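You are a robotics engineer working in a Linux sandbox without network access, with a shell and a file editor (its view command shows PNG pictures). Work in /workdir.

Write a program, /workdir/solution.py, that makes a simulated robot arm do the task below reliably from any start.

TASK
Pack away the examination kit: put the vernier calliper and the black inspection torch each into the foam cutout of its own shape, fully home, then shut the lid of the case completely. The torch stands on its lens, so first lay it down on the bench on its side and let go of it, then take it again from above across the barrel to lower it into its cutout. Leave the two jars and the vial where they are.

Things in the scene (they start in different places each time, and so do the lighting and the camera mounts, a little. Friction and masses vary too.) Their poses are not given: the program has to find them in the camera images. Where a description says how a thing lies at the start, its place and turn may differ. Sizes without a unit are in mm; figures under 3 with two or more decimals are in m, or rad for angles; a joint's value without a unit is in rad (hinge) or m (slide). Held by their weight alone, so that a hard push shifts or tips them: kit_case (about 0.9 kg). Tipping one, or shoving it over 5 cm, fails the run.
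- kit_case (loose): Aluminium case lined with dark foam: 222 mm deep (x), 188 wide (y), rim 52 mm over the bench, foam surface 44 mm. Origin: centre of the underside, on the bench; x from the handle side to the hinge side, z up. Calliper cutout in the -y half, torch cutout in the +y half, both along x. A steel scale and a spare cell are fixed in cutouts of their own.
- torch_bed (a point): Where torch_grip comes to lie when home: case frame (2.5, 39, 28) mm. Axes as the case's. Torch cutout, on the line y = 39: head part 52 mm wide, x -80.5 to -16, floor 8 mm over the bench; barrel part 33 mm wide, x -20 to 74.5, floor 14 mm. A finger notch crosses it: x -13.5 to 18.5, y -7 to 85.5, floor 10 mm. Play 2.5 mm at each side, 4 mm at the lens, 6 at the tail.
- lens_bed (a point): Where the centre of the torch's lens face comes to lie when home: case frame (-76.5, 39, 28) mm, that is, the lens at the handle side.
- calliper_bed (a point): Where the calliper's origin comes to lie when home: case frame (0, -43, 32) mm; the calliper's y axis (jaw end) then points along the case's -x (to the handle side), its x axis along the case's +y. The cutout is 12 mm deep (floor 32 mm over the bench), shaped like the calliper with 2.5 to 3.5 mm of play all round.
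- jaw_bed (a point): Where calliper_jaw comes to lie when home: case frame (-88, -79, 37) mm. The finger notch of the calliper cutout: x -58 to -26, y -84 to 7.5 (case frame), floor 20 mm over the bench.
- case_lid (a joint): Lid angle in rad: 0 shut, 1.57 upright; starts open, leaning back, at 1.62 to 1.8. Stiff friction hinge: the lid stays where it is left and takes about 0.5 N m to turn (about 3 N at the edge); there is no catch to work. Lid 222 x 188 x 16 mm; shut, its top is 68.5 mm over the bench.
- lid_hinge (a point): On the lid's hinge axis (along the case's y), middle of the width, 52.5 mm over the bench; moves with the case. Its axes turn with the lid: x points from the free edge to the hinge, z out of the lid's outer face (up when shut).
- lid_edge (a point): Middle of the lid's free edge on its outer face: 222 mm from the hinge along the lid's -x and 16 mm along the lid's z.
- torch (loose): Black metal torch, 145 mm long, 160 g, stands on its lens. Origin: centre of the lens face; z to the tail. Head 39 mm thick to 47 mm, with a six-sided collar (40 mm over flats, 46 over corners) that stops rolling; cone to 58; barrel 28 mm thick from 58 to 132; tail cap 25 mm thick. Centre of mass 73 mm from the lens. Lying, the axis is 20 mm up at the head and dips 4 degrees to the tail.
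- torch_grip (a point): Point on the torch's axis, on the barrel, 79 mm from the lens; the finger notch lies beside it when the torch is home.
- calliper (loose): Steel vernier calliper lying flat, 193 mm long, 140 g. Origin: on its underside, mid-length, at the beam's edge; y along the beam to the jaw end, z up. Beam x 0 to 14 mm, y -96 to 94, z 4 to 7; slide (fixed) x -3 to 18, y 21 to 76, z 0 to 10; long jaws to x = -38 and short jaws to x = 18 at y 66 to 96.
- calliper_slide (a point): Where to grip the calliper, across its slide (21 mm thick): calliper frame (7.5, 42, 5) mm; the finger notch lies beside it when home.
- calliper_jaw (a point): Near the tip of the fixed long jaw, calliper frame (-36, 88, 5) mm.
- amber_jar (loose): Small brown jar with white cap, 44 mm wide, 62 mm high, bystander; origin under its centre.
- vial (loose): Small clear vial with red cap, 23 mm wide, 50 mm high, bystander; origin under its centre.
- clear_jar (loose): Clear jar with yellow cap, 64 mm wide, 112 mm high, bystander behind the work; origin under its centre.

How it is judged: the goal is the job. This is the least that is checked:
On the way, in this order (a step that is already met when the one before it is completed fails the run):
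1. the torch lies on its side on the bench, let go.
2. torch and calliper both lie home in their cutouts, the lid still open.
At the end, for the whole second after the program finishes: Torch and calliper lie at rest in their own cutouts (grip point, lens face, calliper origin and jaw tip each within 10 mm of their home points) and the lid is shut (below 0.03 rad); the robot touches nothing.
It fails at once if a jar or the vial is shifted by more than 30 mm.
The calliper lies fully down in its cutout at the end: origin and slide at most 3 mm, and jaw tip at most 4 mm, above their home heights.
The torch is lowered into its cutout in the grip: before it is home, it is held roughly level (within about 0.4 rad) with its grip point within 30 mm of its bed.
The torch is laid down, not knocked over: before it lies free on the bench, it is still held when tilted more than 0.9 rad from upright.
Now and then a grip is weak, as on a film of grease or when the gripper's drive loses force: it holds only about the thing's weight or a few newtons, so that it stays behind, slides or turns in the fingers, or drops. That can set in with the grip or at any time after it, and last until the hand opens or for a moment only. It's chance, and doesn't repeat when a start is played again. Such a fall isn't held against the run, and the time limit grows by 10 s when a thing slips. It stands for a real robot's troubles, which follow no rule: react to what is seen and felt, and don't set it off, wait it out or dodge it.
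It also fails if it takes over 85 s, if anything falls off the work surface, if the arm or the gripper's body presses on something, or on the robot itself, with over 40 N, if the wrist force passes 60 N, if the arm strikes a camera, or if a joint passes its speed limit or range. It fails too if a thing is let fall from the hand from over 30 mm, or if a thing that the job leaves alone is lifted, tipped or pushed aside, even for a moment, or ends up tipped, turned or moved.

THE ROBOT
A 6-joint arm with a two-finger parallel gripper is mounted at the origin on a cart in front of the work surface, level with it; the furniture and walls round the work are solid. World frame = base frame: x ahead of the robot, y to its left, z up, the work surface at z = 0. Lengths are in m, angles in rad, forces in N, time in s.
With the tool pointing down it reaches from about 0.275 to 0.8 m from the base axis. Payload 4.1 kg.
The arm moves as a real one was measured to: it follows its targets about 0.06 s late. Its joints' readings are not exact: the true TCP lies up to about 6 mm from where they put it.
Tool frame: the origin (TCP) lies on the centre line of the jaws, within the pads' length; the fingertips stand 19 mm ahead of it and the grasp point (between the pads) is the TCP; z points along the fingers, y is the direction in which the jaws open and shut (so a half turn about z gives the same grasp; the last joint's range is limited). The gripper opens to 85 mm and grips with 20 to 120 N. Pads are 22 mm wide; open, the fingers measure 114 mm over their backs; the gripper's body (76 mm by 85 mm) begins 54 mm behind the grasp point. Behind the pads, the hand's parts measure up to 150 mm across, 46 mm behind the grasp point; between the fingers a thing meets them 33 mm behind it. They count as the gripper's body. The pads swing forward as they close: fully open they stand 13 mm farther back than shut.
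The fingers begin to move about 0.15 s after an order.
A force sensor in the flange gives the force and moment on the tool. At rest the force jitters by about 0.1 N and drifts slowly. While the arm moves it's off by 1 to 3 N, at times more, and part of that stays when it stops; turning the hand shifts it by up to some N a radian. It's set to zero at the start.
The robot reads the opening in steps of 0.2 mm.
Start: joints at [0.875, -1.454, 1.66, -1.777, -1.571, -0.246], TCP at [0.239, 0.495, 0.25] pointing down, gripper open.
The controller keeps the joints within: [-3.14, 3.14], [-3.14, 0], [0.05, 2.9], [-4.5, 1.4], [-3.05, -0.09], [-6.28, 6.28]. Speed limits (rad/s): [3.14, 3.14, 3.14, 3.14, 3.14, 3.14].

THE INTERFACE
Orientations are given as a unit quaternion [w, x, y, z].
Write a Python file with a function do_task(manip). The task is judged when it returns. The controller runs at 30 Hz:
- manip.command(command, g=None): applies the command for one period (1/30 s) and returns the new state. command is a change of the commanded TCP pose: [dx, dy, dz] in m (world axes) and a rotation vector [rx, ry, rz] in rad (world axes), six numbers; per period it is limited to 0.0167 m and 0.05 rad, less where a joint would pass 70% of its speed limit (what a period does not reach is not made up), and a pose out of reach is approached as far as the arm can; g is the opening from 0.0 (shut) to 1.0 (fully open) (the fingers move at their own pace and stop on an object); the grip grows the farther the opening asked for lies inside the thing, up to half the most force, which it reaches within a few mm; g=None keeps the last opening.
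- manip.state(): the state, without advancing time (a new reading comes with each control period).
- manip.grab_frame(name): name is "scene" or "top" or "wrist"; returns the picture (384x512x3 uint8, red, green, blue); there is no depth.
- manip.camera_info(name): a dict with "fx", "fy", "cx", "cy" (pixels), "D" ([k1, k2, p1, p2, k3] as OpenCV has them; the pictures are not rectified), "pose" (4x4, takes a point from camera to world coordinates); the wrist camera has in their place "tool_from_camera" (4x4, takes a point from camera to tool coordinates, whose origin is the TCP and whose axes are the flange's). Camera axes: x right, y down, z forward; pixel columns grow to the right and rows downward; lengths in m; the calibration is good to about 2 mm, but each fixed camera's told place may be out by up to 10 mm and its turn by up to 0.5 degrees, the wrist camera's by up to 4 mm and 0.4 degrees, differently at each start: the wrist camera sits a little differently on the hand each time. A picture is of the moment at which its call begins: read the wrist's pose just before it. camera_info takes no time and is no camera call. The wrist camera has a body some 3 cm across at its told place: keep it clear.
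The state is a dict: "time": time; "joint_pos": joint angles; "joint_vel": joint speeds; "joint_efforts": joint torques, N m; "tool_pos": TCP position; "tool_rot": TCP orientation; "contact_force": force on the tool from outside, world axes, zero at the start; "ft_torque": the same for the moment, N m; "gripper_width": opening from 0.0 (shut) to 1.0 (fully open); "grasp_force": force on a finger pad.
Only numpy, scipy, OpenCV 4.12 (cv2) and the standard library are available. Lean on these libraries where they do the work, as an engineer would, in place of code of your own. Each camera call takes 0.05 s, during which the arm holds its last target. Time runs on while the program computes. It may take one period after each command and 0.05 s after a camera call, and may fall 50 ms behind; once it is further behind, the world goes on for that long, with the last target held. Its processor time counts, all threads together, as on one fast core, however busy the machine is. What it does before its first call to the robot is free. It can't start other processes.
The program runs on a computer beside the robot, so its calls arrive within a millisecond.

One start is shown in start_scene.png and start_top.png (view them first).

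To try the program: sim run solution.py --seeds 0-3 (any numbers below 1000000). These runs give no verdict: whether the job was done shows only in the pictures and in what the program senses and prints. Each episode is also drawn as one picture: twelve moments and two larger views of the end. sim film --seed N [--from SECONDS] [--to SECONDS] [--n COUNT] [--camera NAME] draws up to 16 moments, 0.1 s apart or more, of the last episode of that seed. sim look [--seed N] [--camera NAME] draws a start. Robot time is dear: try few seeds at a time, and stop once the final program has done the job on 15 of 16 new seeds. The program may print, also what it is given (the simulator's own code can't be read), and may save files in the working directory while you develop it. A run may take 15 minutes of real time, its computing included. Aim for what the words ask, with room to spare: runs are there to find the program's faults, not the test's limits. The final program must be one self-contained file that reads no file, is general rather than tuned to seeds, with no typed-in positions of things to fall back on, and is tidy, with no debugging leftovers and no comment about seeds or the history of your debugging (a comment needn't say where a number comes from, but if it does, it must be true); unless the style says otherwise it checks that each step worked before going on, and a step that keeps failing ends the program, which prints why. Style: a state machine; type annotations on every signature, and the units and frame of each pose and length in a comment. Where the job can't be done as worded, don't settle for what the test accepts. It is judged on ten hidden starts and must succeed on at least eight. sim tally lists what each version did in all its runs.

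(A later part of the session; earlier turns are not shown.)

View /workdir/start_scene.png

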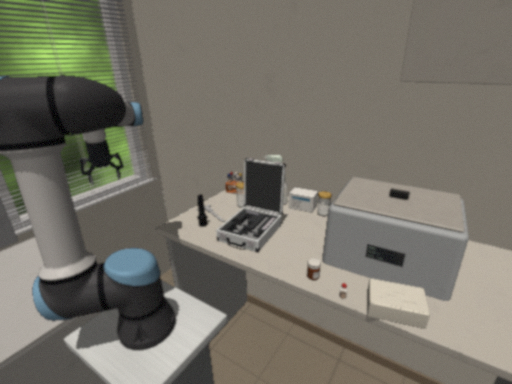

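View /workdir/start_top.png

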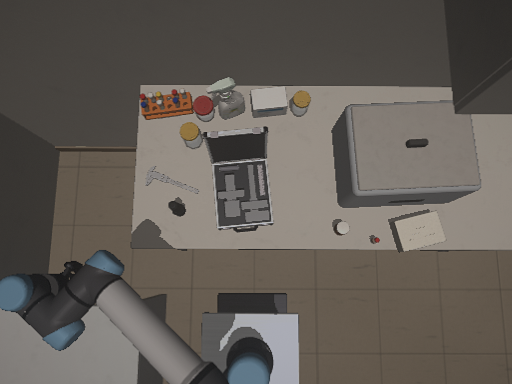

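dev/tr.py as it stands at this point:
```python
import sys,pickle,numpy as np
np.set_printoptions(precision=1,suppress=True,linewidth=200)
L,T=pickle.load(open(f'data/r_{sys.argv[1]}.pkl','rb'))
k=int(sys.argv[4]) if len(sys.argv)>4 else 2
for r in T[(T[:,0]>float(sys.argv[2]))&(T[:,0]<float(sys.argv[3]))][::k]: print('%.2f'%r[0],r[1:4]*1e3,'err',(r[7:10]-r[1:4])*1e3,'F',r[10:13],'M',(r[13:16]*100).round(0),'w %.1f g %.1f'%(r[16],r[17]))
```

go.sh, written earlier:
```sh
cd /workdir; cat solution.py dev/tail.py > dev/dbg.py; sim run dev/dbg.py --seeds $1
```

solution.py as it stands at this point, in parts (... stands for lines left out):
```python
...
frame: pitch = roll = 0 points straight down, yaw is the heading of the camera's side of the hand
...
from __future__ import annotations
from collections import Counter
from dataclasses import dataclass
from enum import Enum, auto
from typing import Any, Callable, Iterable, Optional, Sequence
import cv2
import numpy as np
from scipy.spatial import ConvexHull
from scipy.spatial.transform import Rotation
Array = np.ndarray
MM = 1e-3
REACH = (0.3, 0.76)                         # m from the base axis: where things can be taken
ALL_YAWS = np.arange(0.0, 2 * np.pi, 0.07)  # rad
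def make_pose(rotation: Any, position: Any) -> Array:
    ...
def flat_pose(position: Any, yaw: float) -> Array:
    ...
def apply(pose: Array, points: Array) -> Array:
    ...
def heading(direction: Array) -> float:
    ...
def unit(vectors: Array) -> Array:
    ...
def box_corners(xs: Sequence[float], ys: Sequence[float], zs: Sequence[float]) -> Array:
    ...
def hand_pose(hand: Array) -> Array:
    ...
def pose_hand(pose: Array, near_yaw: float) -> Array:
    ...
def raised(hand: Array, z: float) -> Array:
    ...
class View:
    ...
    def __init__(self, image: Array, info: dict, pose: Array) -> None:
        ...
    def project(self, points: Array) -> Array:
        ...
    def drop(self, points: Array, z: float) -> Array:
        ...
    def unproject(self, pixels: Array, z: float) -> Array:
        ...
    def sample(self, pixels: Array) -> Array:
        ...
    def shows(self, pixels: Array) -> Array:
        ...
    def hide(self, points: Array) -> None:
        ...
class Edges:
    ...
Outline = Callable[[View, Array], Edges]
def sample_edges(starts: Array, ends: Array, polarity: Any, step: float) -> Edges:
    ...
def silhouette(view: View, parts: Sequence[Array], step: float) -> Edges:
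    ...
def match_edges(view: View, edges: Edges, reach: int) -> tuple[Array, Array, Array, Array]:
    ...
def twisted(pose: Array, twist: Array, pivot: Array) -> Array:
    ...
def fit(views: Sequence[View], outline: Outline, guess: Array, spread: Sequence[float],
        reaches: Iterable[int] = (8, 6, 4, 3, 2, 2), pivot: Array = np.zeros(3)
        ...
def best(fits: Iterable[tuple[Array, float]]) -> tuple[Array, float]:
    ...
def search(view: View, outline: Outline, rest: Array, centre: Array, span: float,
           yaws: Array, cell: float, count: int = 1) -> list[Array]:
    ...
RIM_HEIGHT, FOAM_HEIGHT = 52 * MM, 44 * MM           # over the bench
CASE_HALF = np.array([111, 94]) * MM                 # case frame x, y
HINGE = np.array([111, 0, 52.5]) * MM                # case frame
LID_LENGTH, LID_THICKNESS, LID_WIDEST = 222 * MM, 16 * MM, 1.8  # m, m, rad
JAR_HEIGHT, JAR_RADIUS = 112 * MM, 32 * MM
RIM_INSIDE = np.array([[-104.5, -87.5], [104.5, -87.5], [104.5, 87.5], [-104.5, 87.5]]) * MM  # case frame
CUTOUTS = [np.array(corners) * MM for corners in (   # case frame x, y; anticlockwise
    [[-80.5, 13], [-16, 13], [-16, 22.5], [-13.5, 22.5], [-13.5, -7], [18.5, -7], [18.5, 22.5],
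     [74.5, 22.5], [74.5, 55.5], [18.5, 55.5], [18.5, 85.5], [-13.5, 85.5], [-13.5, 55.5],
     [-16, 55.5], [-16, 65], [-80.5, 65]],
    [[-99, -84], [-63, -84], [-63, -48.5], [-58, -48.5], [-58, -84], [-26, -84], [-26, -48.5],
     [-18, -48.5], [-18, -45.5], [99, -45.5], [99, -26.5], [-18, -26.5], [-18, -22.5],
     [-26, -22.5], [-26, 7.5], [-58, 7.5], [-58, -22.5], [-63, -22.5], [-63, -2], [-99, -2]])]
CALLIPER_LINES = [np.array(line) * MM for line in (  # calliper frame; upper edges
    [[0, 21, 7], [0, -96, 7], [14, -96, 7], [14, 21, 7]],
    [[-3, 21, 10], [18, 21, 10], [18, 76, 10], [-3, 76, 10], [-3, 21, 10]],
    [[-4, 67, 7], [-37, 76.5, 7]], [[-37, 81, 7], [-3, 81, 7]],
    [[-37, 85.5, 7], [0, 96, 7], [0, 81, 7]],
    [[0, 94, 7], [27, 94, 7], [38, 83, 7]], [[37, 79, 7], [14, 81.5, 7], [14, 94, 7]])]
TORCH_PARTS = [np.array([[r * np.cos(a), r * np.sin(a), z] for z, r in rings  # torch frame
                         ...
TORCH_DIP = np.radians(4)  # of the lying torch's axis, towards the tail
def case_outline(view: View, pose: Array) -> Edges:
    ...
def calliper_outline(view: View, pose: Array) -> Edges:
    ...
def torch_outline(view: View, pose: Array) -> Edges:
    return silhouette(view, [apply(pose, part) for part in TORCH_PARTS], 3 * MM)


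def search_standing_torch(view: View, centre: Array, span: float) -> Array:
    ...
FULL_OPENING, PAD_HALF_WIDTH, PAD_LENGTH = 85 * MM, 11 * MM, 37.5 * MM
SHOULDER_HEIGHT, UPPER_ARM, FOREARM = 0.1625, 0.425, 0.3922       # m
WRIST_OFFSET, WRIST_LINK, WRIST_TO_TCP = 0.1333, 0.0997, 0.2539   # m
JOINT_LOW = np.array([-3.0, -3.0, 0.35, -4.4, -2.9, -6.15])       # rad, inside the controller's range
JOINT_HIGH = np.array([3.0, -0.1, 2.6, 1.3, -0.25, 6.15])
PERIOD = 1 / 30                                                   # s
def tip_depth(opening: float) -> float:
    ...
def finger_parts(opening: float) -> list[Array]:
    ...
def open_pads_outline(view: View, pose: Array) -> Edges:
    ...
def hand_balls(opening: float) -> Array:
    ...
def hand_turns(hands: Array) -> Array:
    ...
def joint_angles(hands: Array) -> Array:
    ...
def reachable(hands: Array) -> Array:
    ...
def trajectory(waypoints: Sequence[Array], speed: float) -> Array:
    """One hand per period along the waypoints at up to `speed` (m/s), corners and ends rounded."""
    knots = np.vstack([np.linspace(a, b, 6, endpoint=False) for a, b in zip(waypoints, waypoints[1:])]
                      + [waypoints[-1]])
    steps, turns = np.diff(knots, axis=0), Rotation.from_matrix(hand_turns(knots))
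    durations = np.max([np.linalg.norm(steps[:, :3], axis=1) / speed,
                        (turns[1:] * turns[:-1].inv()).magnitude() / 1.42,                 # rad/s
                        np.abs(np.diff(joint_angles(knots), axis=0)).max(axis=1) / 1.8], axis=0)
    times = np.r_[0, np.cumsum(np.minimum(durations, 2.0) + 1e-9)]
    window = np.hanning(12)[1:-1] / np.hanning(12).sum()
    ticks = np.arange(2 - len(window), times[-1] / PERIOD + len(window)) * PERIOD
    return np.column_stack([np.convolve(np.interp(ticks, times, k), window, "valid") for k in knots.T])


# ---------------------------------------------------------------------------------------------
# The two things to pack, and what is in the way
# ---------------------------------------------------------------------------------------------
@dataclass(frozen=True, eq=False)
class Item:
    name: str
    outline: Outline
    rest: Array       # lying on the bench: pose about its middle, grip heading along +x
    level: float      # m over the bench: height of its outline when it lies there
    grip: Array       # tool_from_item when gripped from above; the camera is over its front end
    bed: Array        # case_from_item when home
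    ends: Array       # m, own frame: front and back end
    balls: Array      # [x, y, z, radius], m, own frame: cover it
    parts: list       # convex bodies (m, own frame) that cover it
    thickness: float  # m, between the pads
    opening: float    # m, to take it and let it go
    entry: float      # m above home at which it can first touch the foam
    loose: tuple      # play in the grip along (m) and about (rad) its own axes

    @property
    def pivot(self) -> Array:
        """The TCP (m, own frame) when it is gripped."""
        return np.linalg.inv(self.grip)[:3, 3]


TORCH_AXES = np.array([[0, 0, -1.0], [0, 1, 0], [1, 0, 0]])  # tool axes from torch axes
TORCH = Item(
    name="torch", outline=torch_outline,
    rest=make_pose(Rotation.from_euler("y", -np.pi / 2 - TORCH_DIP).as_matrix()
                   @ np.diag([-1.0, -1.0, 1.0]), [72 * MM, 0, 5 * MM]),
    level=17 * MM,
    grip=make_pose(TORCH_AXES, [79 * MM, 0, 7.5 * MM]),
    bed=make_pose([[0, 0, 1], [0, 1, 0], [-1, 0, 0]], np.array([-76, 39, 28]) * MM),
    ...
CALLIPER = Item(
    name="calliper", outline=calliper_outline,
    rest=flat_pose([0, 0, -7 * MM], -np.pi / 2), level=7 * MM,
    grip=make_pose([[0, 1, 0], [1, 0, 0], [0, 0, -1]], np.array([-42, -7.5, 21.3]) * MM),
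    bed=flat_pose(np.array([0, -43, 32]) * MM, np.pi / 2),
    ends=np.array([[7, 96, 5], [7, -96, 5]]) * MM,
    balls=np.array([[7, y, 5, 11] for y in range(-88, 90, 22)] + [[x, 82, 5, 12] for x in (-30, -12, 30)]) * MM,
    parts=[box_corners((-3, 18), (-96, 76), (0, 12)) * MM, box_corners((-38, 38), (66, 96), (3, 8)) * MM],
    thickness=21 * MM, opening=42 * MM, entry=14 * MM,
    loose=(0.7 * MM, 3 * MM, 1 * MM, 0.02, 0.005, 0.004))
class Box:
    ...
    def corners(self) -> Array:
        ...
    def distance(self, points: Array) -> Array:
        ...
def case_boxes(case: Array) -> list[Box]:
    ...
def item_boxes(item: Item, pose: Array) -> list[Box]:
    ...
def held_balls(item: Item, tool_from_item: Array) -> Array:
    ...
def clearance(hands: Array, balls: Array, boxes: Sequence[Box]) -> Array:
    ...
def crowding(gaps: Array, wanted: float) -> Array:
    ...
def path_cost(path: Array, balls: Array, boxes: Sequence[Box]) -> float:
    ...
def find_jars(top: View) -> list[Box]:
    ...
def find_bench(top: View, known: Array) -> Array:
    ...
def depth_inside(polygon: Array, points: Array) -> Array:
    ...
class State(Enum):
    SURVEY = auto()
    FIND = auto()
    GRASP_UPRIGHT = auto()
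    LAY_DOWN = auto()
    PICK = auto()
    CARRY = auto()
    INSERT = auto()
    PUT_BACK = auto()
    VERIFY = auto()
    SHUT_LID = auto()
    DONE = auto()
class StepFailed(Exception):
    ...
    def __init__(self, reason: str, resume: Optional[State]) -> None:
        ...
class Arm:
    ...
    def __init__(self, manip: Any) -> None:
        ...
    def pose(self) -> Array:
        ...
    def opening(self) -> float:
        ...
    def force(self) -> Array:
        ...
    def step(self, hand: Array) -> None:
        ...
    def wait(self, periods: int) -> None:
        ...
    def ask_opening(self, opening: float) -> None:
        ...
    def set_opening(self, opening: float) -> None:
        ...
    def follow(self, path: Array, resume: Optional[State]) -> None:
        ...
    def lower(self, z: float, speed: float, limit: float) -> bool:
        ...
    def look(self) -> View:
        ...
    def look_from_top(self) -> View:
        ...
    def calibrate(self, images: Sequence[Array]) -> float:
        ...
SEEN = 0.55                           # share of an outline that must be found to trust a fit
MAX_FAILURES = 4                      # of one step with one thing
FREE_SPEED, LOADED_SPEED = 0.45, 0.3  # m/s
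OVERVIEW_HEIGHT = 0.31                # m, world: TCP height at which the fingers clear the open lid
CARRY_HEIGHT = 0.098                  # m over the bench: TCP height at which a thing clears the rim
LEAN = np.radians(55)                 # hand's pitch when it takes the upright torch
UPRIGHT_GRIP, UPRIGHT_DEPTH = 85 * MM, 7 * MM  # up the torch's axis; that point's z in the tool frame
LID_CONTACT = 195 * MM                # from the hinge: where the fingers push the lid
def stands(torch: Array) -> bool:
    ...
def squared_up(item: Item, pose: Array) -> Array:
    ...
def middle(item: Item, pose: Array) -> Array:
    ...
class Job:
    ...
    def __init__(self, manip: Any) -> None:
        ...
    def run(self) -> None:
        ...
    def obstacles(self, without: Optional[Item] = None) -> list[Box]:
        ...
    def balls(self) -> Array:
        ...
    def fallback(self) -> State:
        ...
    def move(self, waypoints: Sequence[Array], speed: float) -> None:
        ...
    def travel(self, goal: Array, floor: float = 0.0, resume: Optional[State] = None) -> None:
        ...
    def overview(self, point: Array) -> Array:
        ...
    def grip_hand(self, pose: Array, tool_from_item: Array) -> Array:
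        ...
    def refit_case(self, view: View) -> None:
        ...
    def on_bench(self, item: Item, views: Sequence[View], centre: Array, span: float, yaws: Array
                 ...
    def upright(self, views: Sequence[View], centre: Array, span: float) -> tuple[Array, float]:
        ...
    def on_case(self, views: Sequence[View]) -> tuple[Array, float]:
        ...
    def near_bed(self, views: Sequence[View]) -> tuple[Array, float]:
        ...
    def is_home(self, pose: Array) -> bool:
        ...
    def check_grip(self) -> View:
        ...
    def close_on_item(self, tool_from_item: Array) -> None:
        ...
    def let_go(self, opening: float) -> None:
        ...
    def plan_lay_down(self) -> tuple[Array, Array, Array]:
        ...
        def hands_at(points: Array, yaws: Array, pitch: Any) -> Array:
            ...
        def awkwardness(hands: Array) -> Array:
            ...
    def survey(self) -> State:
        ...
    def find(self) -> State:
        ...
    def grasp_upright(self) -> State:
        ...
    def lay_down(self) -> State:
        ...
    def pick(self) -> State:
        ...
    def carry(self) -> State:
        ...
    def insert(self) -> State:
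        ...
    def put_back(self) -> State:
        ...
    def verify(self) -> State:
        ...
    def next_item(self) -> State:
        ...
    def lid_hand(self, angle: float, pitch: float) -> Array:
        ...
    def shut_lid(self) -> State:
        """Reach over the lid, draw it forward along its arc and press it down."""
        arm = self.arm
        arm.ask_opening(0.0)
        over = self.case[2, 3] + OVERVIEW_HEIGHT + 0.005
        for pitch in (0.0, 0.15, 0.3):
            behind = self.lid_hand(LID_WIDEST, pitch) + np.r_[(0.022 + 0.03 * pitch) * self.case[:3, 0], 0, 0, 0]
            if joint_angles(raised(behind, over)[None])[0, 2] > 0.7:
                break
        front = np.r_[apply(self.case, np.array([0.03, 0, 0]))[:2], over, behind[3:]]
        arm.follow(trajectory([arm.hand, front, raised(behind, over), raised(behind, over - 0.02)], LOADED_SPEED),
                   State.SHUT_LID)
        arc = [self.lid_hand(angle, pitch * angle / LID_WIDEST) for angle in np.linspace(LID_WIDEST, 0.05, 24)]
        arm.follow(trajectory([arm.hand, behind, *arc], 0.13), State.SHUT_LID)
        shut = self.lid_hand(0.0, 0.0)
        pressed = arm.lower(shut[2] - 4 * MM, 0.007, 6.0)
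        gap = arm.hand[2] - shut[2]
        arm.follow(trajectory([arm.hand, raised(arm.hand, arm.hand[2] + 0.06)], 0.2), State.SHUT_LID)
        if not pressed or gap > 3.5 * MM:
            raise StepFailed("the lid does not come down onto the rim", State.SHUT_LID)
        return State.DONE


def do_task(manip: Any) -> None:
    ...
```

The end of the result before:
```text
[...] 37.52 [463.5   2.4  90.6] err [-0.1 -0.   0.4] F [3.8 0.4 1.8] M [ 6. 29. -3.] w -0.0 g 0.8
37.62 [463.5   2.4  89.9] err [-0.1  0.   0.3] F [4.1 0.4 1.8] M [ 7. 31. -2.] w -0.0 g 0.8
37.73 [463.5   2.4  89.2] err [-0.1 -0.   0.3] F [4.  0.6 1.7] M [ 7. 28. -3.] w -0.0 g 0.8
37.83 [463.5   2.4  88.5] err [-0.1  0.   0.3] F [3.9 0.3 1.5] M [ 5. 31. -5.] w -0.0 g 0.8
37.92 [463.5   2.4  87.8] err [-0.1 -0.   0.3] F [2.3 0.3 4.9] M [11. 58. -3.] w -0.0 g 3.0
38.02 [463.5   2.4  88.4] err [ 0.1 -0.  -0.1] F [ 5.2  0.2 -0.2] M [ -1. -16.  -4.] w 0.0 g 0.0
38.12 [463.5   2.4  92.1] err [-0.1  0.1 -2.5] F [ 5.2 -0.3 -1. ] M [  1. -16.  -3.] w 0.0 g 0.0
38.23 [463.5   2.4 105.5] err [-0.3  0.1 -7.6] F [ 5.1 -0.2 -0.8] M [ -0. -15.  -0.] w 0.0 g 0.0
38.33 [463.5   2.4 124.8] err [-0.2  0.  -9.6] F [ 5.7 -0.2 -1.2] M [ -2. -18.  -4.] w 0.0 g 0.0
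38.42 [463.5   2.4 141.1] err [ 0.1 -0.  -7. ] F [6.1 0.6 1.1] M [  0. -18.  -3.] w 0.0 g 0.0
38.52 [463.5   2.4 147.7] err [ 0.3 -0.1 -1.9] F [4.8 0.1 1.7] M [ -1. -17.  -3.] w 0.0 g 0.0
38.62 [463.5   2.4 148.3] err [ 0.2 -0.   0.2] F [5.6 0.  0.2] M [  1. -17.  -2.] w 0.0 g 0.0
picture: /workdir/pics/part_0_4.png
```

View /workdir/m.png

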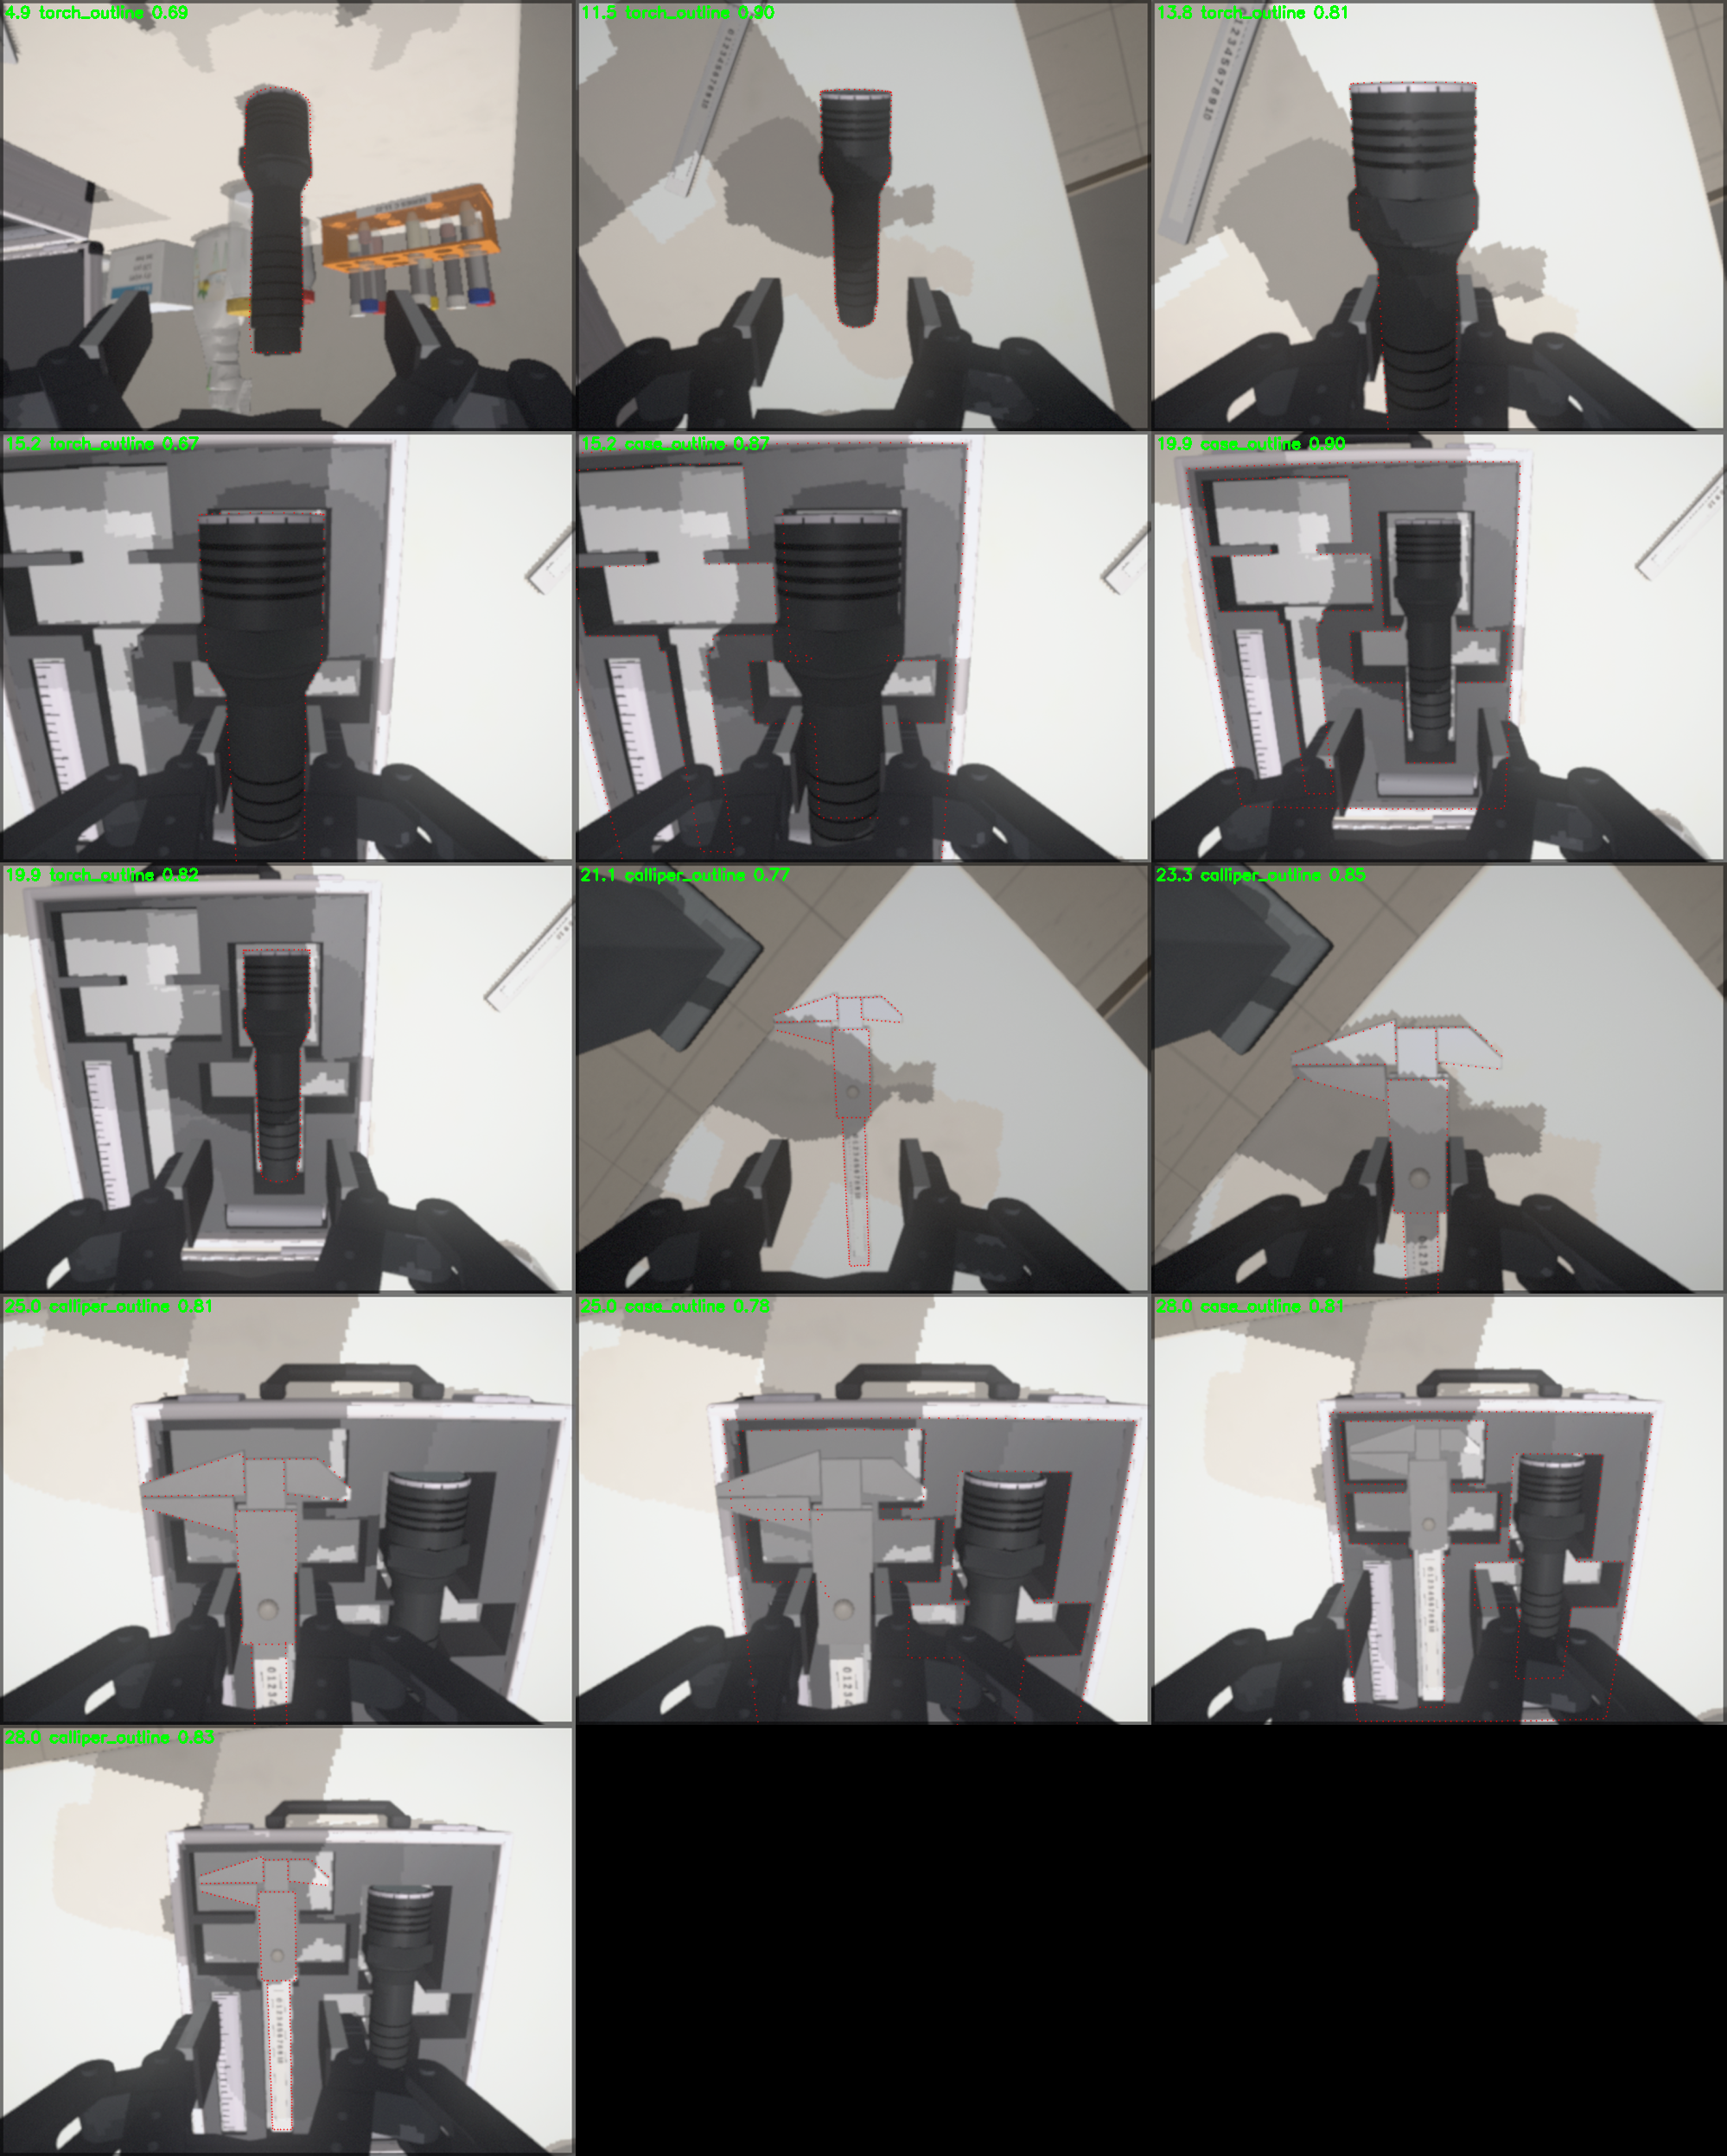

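```bash
cd /workdir; python3 dev/tr.py 23602 31.1 31.55 1;python3 dev/tr.py 23602 34.7 35 1; sim film --seed 4 --from 30.5 --to 31.6 --n 12 --camera wrist
```

```text
31.12 [614.7 -11.6 262.2] err [ 6.3 -0.6  1.6] F [ 8.6 -0.1  3.1] M [ -6. -81.  -4.] w 0.0 g 1.3
31.16 [610.5 -11.3 261.2] err [ 6.3 -0.6  1.8] F [9.1 0.2 3.4] M [ -5. -79.  -2.] w 0.0 g 1.3
31.19 [606.3 -10.9 260.1] err [ 6.3 -0.6  1.9] F [ 8.8 -0.6  3.4] M [ -5. -80.  -5.] w 0.0 g 1.3
31.23 [602.2 -10.5 259. ] err [ 6.2 -0.6  2. ] F [ 8.4 -0.5  2.8] M [ -5. -80.  -2.] w 0.0 g 1.3
31.26 [598.1 -10.1 257.7] err [ 6.2 -0.6  2.2] F [ 8.2 -0.5  3.3] M [ -5. -76.  -3.] w 0.0 g 1.3
31.29 [594.   -9.7 256.4] err [ 6.1 -0.6  2.3] F [ 7.7 -0.6  3.7] M [ -7. -75.  -3.] w 0.0 g 1.3
31.32 [589.9  -9.3 254.9] err [ 6.1 -0.6  2.4] F [ 7.9 -0.4  3. ] M [ -7. -75.  -1.] w 0.0 g 1.3
31.36 [585.9  -9.  253.4] err [ 6.1 -0.6  2.5] F [ 8.1 -0.7  2.9] M [-12. -87.  -2.] w 0.0 g 1.4
31.39 [581.9  -8.6 251.8] err [ 6.4 -0.7  3.3] F [10.1 -0.7 27.6] M [  -9. -130.   -3.] w -0.0 g 4.1
31.43 [585.9  -9.  253.4] err [-0.3 -0.1  1.5] F [ 7.4 -1.1  9.6] M [-32. -89.  -2.] w -0.0 g 1.9
31.46 [589.9  -9.3 254.9] err [-4.6  0.6 -0.4] F [ 1.1  0.7 -2. ] M [10. 37. -4.] w 0.0 g 0.0
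31.49 [594.   -9.7 256.4] err [-6.   0.7 -1.4] F [ 4.1  0.3 -1.1] M [ 2. -1. -4.] w 0.0 g 0.0
31.52 [598.1 -10.1 257.7] err [-6.2  0.7 -1.5] F [ 5.2 -0.2  0. ] M [ -1. -12.  -3.] w 0.0 g 0.0
34.73 [585.9  -9.  253.4] err [ 5.8 -0.5  2.2] F [ 5.1  0.  -0.3] M [  3. -16.  -5.] w 0.0 g 0.0
34.76 [581.9  -8.6 251.8] err [ 5.7 -0.6  2.3] F [ 5.2  0.4 -0.8] M [  0. -17.  -4.] w 0.0 g 0.0
34.79 [577.9  -8.2 250.1] err [ 5.8 -0.6  2.6] F [10.   1.4 19.4] M [   8. -126.   -4.] w -0.0 g 3.7
34.83 [574.   -7.9 248.3] err [ 6.4 -0.7  3.7] F [8.1 0.7 6.6] M [ -9. -97.  -2.] w -0.0 g 1.5
34.86 [570.1  -7.5 246.4] err [ 6.2 -0.6  3.7] F [ 8.  -0.   2.4] M [ -9. -86.  -3.] w -0.0 g 1.5
34.89 [566.3  -7.2 244.4] err [ 5.9 -0.6  3.5] F [ 8.6 -0.6  3.3] M [ -7. -87.  -1.] w -0.0 g 1.6
34.92 [562.5  -6.8 242.4] err [ 5.8 -0.6  3.5] F [ 7.8 -0.6  3.4] M [ -7. -83.  -3.] w -0.0 g 1.5
34.96 [558.7  -6.5 240.3] err [ 5.7 -0.6  3.5] F [ 8.7 -0.5  3.4] M [ -7. -83.  -3.] w -0.0 g 1.5
34.99 [555.   -6.1 238. ] err [ 5.7 -0.6  3.7] F [ 8.3 -0.6  4.3] M [ -6. -80.  -2.] w -0.0 g 1.5
picture: /workdir/pics/part_1_4.png
```

View /workdir/pics/part_1_4.png

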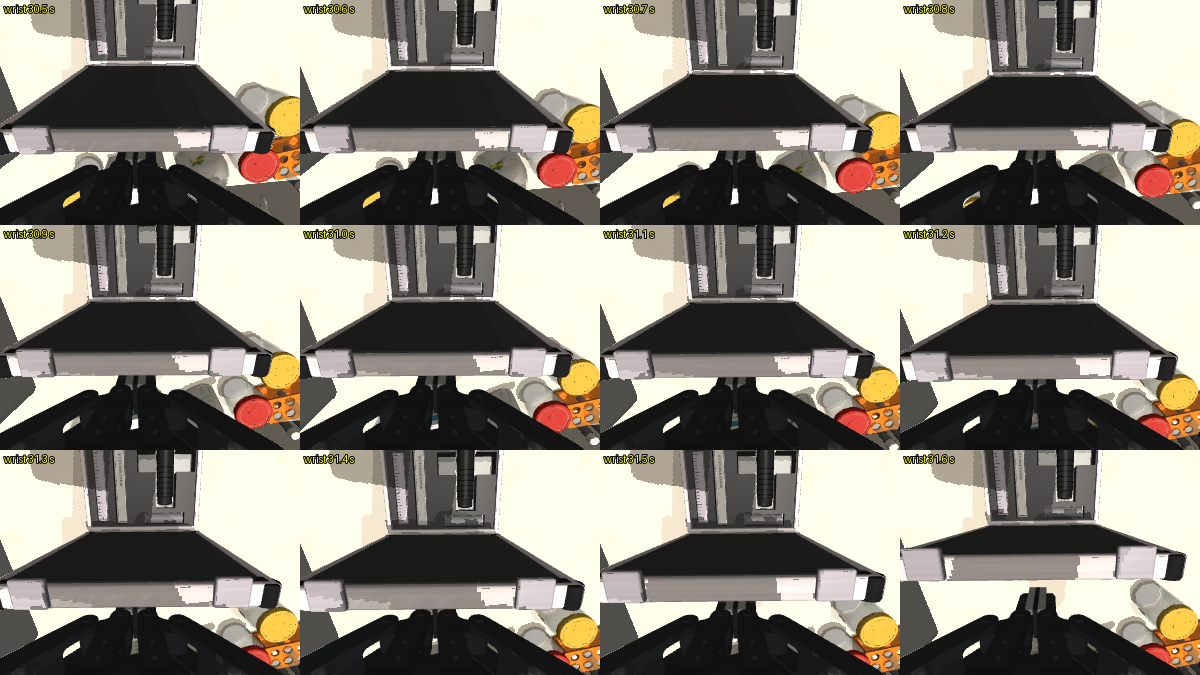

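```bash
cd /workdir; cat > dev/ed.py <<'E'
s=open('/workdir/solution.py').read()
def rep(a,b):
    global s
    assert s.count(a)==1,(s.count(a),a); s=s.replace(a,b)
def between(a,b,new):
    global s
    i=s.index(a);j=s.index(b,i);s=s[:i]+new+s[j:]
def save(): open('/workdir/solution.py','w').write(s)
E
cat > dev/e.py <<'E'
from ed import *
rep('''    return silhouette(view, [apply(pose, part) for part in TORCH_PARTS], 3 * MM)''',
'''    """The silhouette but for the collar, whose width depends on the torch's roll."""
    edges = silhouette(view, [apply(pose, part) for part in TORCH_PARTS], 3 * MM)
    keep = np.abs((edges.points - pose[:3, 3]) @ pose[:3, 2] - 40 * MM) > 8 * MM
    return Edges(edges.points[keep], edges.tangents[keep], edges.polarity[keep])''')
rep("np.array([-76, 39, 28])","np.array([-75.5, 39, 28])")
rep("*arc], 0.13)","*arc], 0.09)")
save()
E
python3 dev/e.py; sed -i 's/^VERB=True/VERB=True; np.set_printoptions(suppress=True)/' dev/tail.py; sh dev/go.sh 7,25,38,55
```

```text
seed 7: ran (20.86 s, 0.66 s of it while the program computed)
  peaks (forces smoothed over 0.04 s; joint_speed as a share of its limit): {'wrist_N': 2.88, 'joint_speed': 0.57}
  printed:
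    tag 20906
    [0.0] survey
       fit case_out s=0.96 p=[515.  -81.6   0. ] d=[ 1.4 -1.2  0. ] [ 0.    -0.    -0.002]
       fit open_pad s=0.98 p=[-0.1 -0.9 -0.7] d=[-0.1 -0.9 -0.7] [ 0.    -0.    -0.001]
       fit case_out s=0.92 p=[512.1 -78.4  -0. ] d=[-1.1  0.9 -0. ] [ 0.    -0.    -0.003]
       fit torch_ou s=0.23 p=[473.9 153.6  -0. ] d=[ 3.9 -1.4  0. ] [ 0.  0. -0.]
    3.3 s, SURVEY: no upright torch is to be seen
    [3.3] survey
       fit case_out s=0.96 p=[515.  -81.6   0. ] d=[ 1.4 -1.3  0. ] [ 0.    -0.    -0.002]
       fit open_pad s=0.94 p=[-0.  0.  0.] d=[-0.  0.  0.] [-0. -0. -0.]
       fit case_out s=0.91 p=[512.1 -78.4   0.1] d=[-1.2  0.9  0.1] [ 0.    -0.    -0.003]
       fit torch_ou s=0.00 p=[ 475.  -465.     0.1] d=[0. 0. 0.] [0. 0. 0.]
    8.7 s, SURVEY: no upright torch is to be seen
    [8.7] survey
       fit case_out s=0.96 p=[515.  -81.6   0. ] d=[ 1.4 -1.2  0. ] [ 0.    -0.    -0.002]
       fit open_pad s=0.98 p=[ 0.  -0.  -0.1] d=[ 0.  -0.  -0.1] [ 0. -0. -0.]
       fit case_out s=0.92 p=[512.2 -78.4  -0. ] d=[-1.1  0.9 -0. ] [ 0.    -0.    -0.003]
       fit torch_ou s=0.19 p=[470.2 154.6  -0. ] d=[ 0.2 -0.4  0. ] [ 0.  0. -0.]
    14.1 s, SURVEY: no upright torch is to be seen
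    [14.1] survey
       fit case_out s=0.96 p=[515.  -81.6   0. ] d=[ 1.4 -1.2  0. ] [ 0.    -0.    -0.002]
       fit open_pad s=0.93 p=[-0.1  0.   0.1] d=[-0.1  0.   0.1] [ 0. -0. -0.]
       fit case_out s=0.91 p=[512.1 -78.4   0.1] d=[ 1.3 -0.4  0.1] [ 0.    -0.    -0.004]
       fit torch_ou s=0.00 p=[ 475.  -465.     0.1] d=[0. 0. 0.] [0. 0. 0.]
    19.5 s, SURVEY: no upright torch is to be seen
    Giving up in SURVEY: no upright torch is to be seen
seed 25: ran (43.29 s, 0.44 s of it while the program computed)
  peaks (forces smoothed over 0.04 s; joint_speed as a share of its limit): {'wrist_N': 23.24, 'joint_speed': 0.57}
  printed:
    tag 3515
    [0.0] survey
       fit case_out s=0.79 p=[ 517.7 -115.7   -0. ] d=[-0.3  0.3 -0. ] [ 0.     0.    -0.002]
       fit open_pad s=0.90 p=[-1.8 -2.2 -0.2] d=[-1.8 -2.2 -0.2] [ 0.    -0.    -0.002]
       fit case_out s=0.82 p=[ 526.3 -110.8   -0.2] d=[ 0.8  0.8 -0.2] [ 0.     0.    -0.008]
       fit torch_ou s=0.92 p=[604.3 237.2  -0.3] d=[ 9.3  7.2 -0.1] [-0. -0. -0.]
       fit calliper s=0.86 p=[425.  236.6  -0.2] d=[-0.7 -1.1  0.1] [-0.     0.    -0.002]
       fit calliper s=0.29 p=[448.9 226.2  -0.3] d=[ 1.1  0.5 -0. ] [ 0.    -0.    -0.012]
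       fit calliper s=0.37 p=[488.2 187.7  -0.2] d=[0.6 1.  0.1] [ 0.    -0.    -0.014]
       fit calliper s=0.32 p=[360.3 177.1  -0.3] d=[ 1.9 -1.1 -0.1] [-0.    -0.    -0.006]
       fit calliper s=0.37 p=[376.   69.6  -0.2] d=[-0.1  0.3  0. ] [ 0.     0.    -0.031]
    [3.4] grasp_upright
       fit torch_ou s=0.81 p=[608.2 239.7   0.2] d=[3.9 2.5 0.5] [-0. -0.  0.]
    [6.6] lay_down
       lower to 33.8: False at 33.8
       lower to 20.8: True at 25.2
    [11.2] pick
       fit torch_ou s=0.96 p=[509.1  47.3  21.7] d=[ 0.1 -0.3 -0.6] [-0.003  0.     0.   ]
       fit torch_ou s=0.47 p=[521.1  64.4  21.5] d=[ 0.3 -0.8 -1.4] [-0.002 -0.     0.   ]
       lower to 23.6: False at 23.6
       fit torch_ou s=0.96 p=[509.4  47.3  48. ] d=[-1.4 -0.2  0.2] [ 0.     0.007 -0.   ]
    [14.3] carry
    [15.5] insert
       fit torch_ou s=0.79 p=[444.2 -88.5  91.3] d=[-0.3  0.   0. ] [-0.    -0.001 -0.   ]
       fit case_out s=0.75 p=[ 527.4 -110.9    0.9] d=[ 1.1 -0.4  1.1] [-0.  0.  0.]
       lower to 38.2: False at 38.2
       lower to 32.2: True at 34.6
    [19.5] verify
       fit case_out s=0.81 p=[ 527.2 -111.     0.4] d=[-0.2  0.  -0.5] [ 0. -0. -0.]
       fit torch_ou s=0.80 p=[447.7 -88.2  26.3] d=[ 2.1 -0.2  2.5] [-0.001 -0.004  0.   ]
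    [20.3] pick
       fit calliper s=0.89 p=[427.4 238.7   0.2] d=[-1.   0.2 -0.2] [ 0.   -0.   -0.02]
       fit calliper s=0.44 p=[412.  255.7   0.5] d=[ 0.2 -2.3  0.1] [ 0.    -0.    -0.018]
       lower to 21.5: False at 21.5
       fit calliper s=0.84 p=[427.5 238.5  25.4] d=[-0.  -0.2  0.2] [0.004 0.    0.001]
    [23.9] carry
    [26.3] insert
       fit calliper s=0.85 p=[ 536.1 -153.2   77.4] d=[-0.1 -0.   0.1] [0. 0. 0.]
       fit case_out s=0.77 p=[ 526.7 -110.3   -0. ] d=[-0.3  0.8 -0.5] [-0. -0.  0.]
       lower to 55.8: False at 55.8
       lower to 49.8: True at 54.2
    [28.5] verify
       fit case_out s=0.82 p=[ 526.5 -110.3   -0.2] d=[-0.3  0.  -0.1] [-0.    -0.    -0.001]
       fit calliper s=0.89 p=[ 535.3 -152.1   31.8] d=[ 0.2  0.  -0.1] [ 0.003 -0.001  0.004]
    [29.2] shut_lid
    33.7 s, SHUT_LID: the hand ran into something
    [33.7] shut_lid
       lower to 83.4: True at 88.3
    Kit packed and lid shut after 42.0 s
seed 38: stopped at 50.36 s: the arm or the gripper's body pressed on something with over 40 N (gripper body/arm wrist3 on case_lid_c0) (50.36 s, 0.68 s of it while the program computed)
  peaks (forces smoothed over 0.04 s; joint_speed as a share of its limit): {'wrist_N': 40.22, 'joint_speed': 0.57}
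  printed:
    tag 6627
    [0.0] survey
       fit case_out s=0.91 p=[519.8  47.5   0. ] d=[-2.3  0.2  0. ] [ 0.   -0.   -0.01]
       fit open_pad s=0.90 p=[-1.8  0.9 -0.8] d=[-1.8  0.9 -0.8] [-0.    -0.     0.002]
       fit case_out s=0.85 p=[511.2  43.    0.5] d=[-0.7 -0.3  0.5] [ 0.     0.    -0.004]
       fit torch_ou s=0.84 p=[447.6 313.1   0.3] d=[-7.4  8.1 -0.1] [-0. -0. -0.]
       fit calliper s=0.52 p=[555.5 493.    0.5] d=[-0.6 -1.9 -0. ] [-0.    -0.    -0.025]
       fit calliper s=0.83 p=[514.1 303.8   0.6] d=[-0.5  1.9  0.1] [-0.     0.    -0.011]
       fit calliper s=0.57 p=[541.2 501.    0.4] d=[ 0.2 -0.6 -0.1] [ 0.     0.    -0.026]
       fit calliper s=0.44 p=[303.9 193.4   0.5] d=[-1.   0.2 -0. ] [0.    0.    0.012]
       fit calliper s=0.54 p=[556.  432.8   0.5] d=[-1.  -1.2  0. ] [ 0.    -0.     0.036]
    [3.2] grasp_upright
       fit torch_ou s=0.78 p=[449.2 312.8   0.5] d=[ 1.6 -0.2  0.1] [-0.  0.  0.]
    [6.8] lay_down
       lower to 34.7: False at 34.7
       lower to 21.7: True at 32.9
    [11.3] pick
       fit torch_ou s=0.42 p=[528.9 216.7  26.3] d=[0.4 5.1 0.1] [ 0.015 -0.002  0.003]
    12.2 s, PICK: the torch is not where it should be
    [12.2] find
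       fit torch_ou s=0.90 p=[529.5 220.7  22.7] d=[-0.4  3.   3.2] [ 0.034  0.    -0.   ]
       fit torch_ou s=0.45 p=[639.8 308.4  22.3] d=[ 0.2 -3.2 -0.4] [-0.038 -0.     0.   ]
       fit torch_ou s=0.42 p=[688.7 333.5  22.1] d=[-0.1 -0.3  5.9] [-0.001 -0.     0.   ]
       fit torch_ou s=0.20 p=[433.   76.1  22.4] d=[-0.1  2.4  2.5] [ 0.004 -0.     0.   ]
       fit torch_ou s=0.39 p=[555.3 238.9  22.8] d=[ 0.   1.3 -5.1] [ 0.033 -0.    -0.   ]
       fit torch_ou s=0.23 p=[564.  245.9   0.5] d=[-5.9  0.1  0. ] [-0. -0. -0.]
    [14.5] pick
       fit torch_ou s=0.92 p=[530.2 221.5  22.6] d=[-0.2 -1.2  0.7] [-0.018  0.    -0.   ]
       fit torch_ou s=0.43 p=[547.8 233.6  22.6] d=[-0.2 -0.9  0.4] [-0.018 -0.    -0.   ]
       lower to 24.5: False at 24.5
       fit torch_ou s=0.97 p=[530.3 221.4  48.8] d=[-1.3 -0.1  0. ] [0.    0.012 0.   ]
    [18.3] carry
    [20.3] insert
       fit torch_ou s=0.78 p=[427.3  57.3  91.3] d=[-0.2  0.  -0. ] [ 0. -0.  0.]
       fit case_out s=0.81 p=[511.6  40.3   0.5] d=[-0.4 -2.7  0. ] [0.    0.    0.008]
       lower to 38.5: False at 38.5
       lower to 32.5: True at 35.2
    [24.2] verify
       fit case_out s=0.89 p=[511.4  40.5   0.4] d=[-0.1  0.3 -0.1] [ 0.    -0.     0.003]
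       fit torch_ou s=0.79 p=[427.   53.9  28.6] d=[-0.2  0.1 -0.5] [0.001 0.006 0.   ]
    [25.0] pick
       fit calliper s=0.85 p=[512.9 303.1   0.4] d=[-0.4  0.7  0.1] [ 0.    -0.     0.013]
       fit calliper s=0.47 p=[527.7 315.1   0.6] d=[-0.8 -3.   0.3] [-0.     0.     0.012]
       lower to 21.7: False at 21.7
       fit calliper s=0.87 p=[513.2 303.4  25.6] d=[0.  0.5 0.2] [ 0.001 -0.    -0.   ]
    [29.7] carry
    [33.2] insert
       fit calliper s=0.86 p=[524.7  -0.6  77.1] d=[-0.   0.1 -0.1] [ 0.002 -0.    -0.   ]
       fit case_out s=0.74 p=[510.6  40.8   0.3] d=[-0.7  0.6 -0.1] [-0.    -0.     0.001]
       lower to 56.3: False at 56.3
       lower to 50.3: True at 53.8
    [35.5] verify
       fit case_out s=0.78 p=[510.4  41.    0.4] d=[-0.1  0.2  0.2] [ 0. -0.  0.]
       fit calliper s=0.89 p=[523.7   0.7  31.5] d=[ 0.6  0.1 -0.9] [ 0.002 -0.003  0.003]
    [36.3] shut_lid
    40.9 s, SHUT_LID: the hand ran into something
    [40.9] shut_lid
    45.2 s, SHUT_LID: the hand ran into something
    [45.2] shut_lid
seed 55: stopped at 10.29 s: the arm or the gripper's body pressed on something with over 40 N (arm forearm on case_lid_c0) (10.29 s, 0.71 s of it while the program computed)
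  peaks (forces smoothed over 0.04 s; joint_speed as a share of its limit): {'wrist_N': 2.98, 'joint_speed': 0.58}
  printed:
    tag 84151
    [0.0] survey
       fit case_out s=0.93 p=[522.2  83.9  -0. ] d=[ 0.2 -0.1 -0. ] [-0.     0.     0.012]
       fit open_pad s=0.91 p=[ 2.2 -0.7 -2. ] d=[ 2.2 -0.7 -2. ] [-0.     0.     0.001]
       fit case_out s=0.90 p=[531.1  86.9   0.4] d=[1.2 0.5 0.4] [ 0.    -0.     0.005]
       fit torch_ou s=0.56 p=[631.3 277.4   0.4] d=[ 1.3 -2.6  0. ] [ 0.  0. -0.]
       fit calliper s=0.50 p=[608.6 493.3   0.4] d=[-1.  -2.4  0. ] [ 0.    -0.     0.003]
       fit calliper s=0.72 p=[493.7 287.2   0.5] d=[-1.1  1.9  0.1] [-0.     0.     0.002]
       fit calliper s=0.52 p=[430.7 410.2   0.4] d=[-0.2  2.   0. ] [ 0.     0.    -0.008]
       fit calliper s=0.42 p=[513.8 429.6   0.3] d=[-1.7 -2.9 -0. ] [-0.    -0.    -0.008]
       fit calliper s=0.56 p=[594.  498.8   0.4] d=[0.3 0.9 0. ] [ 0.     0.    -0.038]
    [3.2] grasp_upright
       fit torch_ou s=0.13 p=[631.9 276.1   0.7] d=[ 0.6 -1.2  0.3] [ 0.  0. -0.]
    [7.4] lay_down
       lower to 34.6: False at 34.6
seed 7 drawn, picture: /workdir/pics/film_11_7.png
seed 25 drawn, picture: /workdir/pics/film_11_25.png
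seed 38 drawn, picture: /workdir/pics/film_11_38.png
seed 55 drawn, picture: /workdir/pics/film_11_55.png
4 run
```

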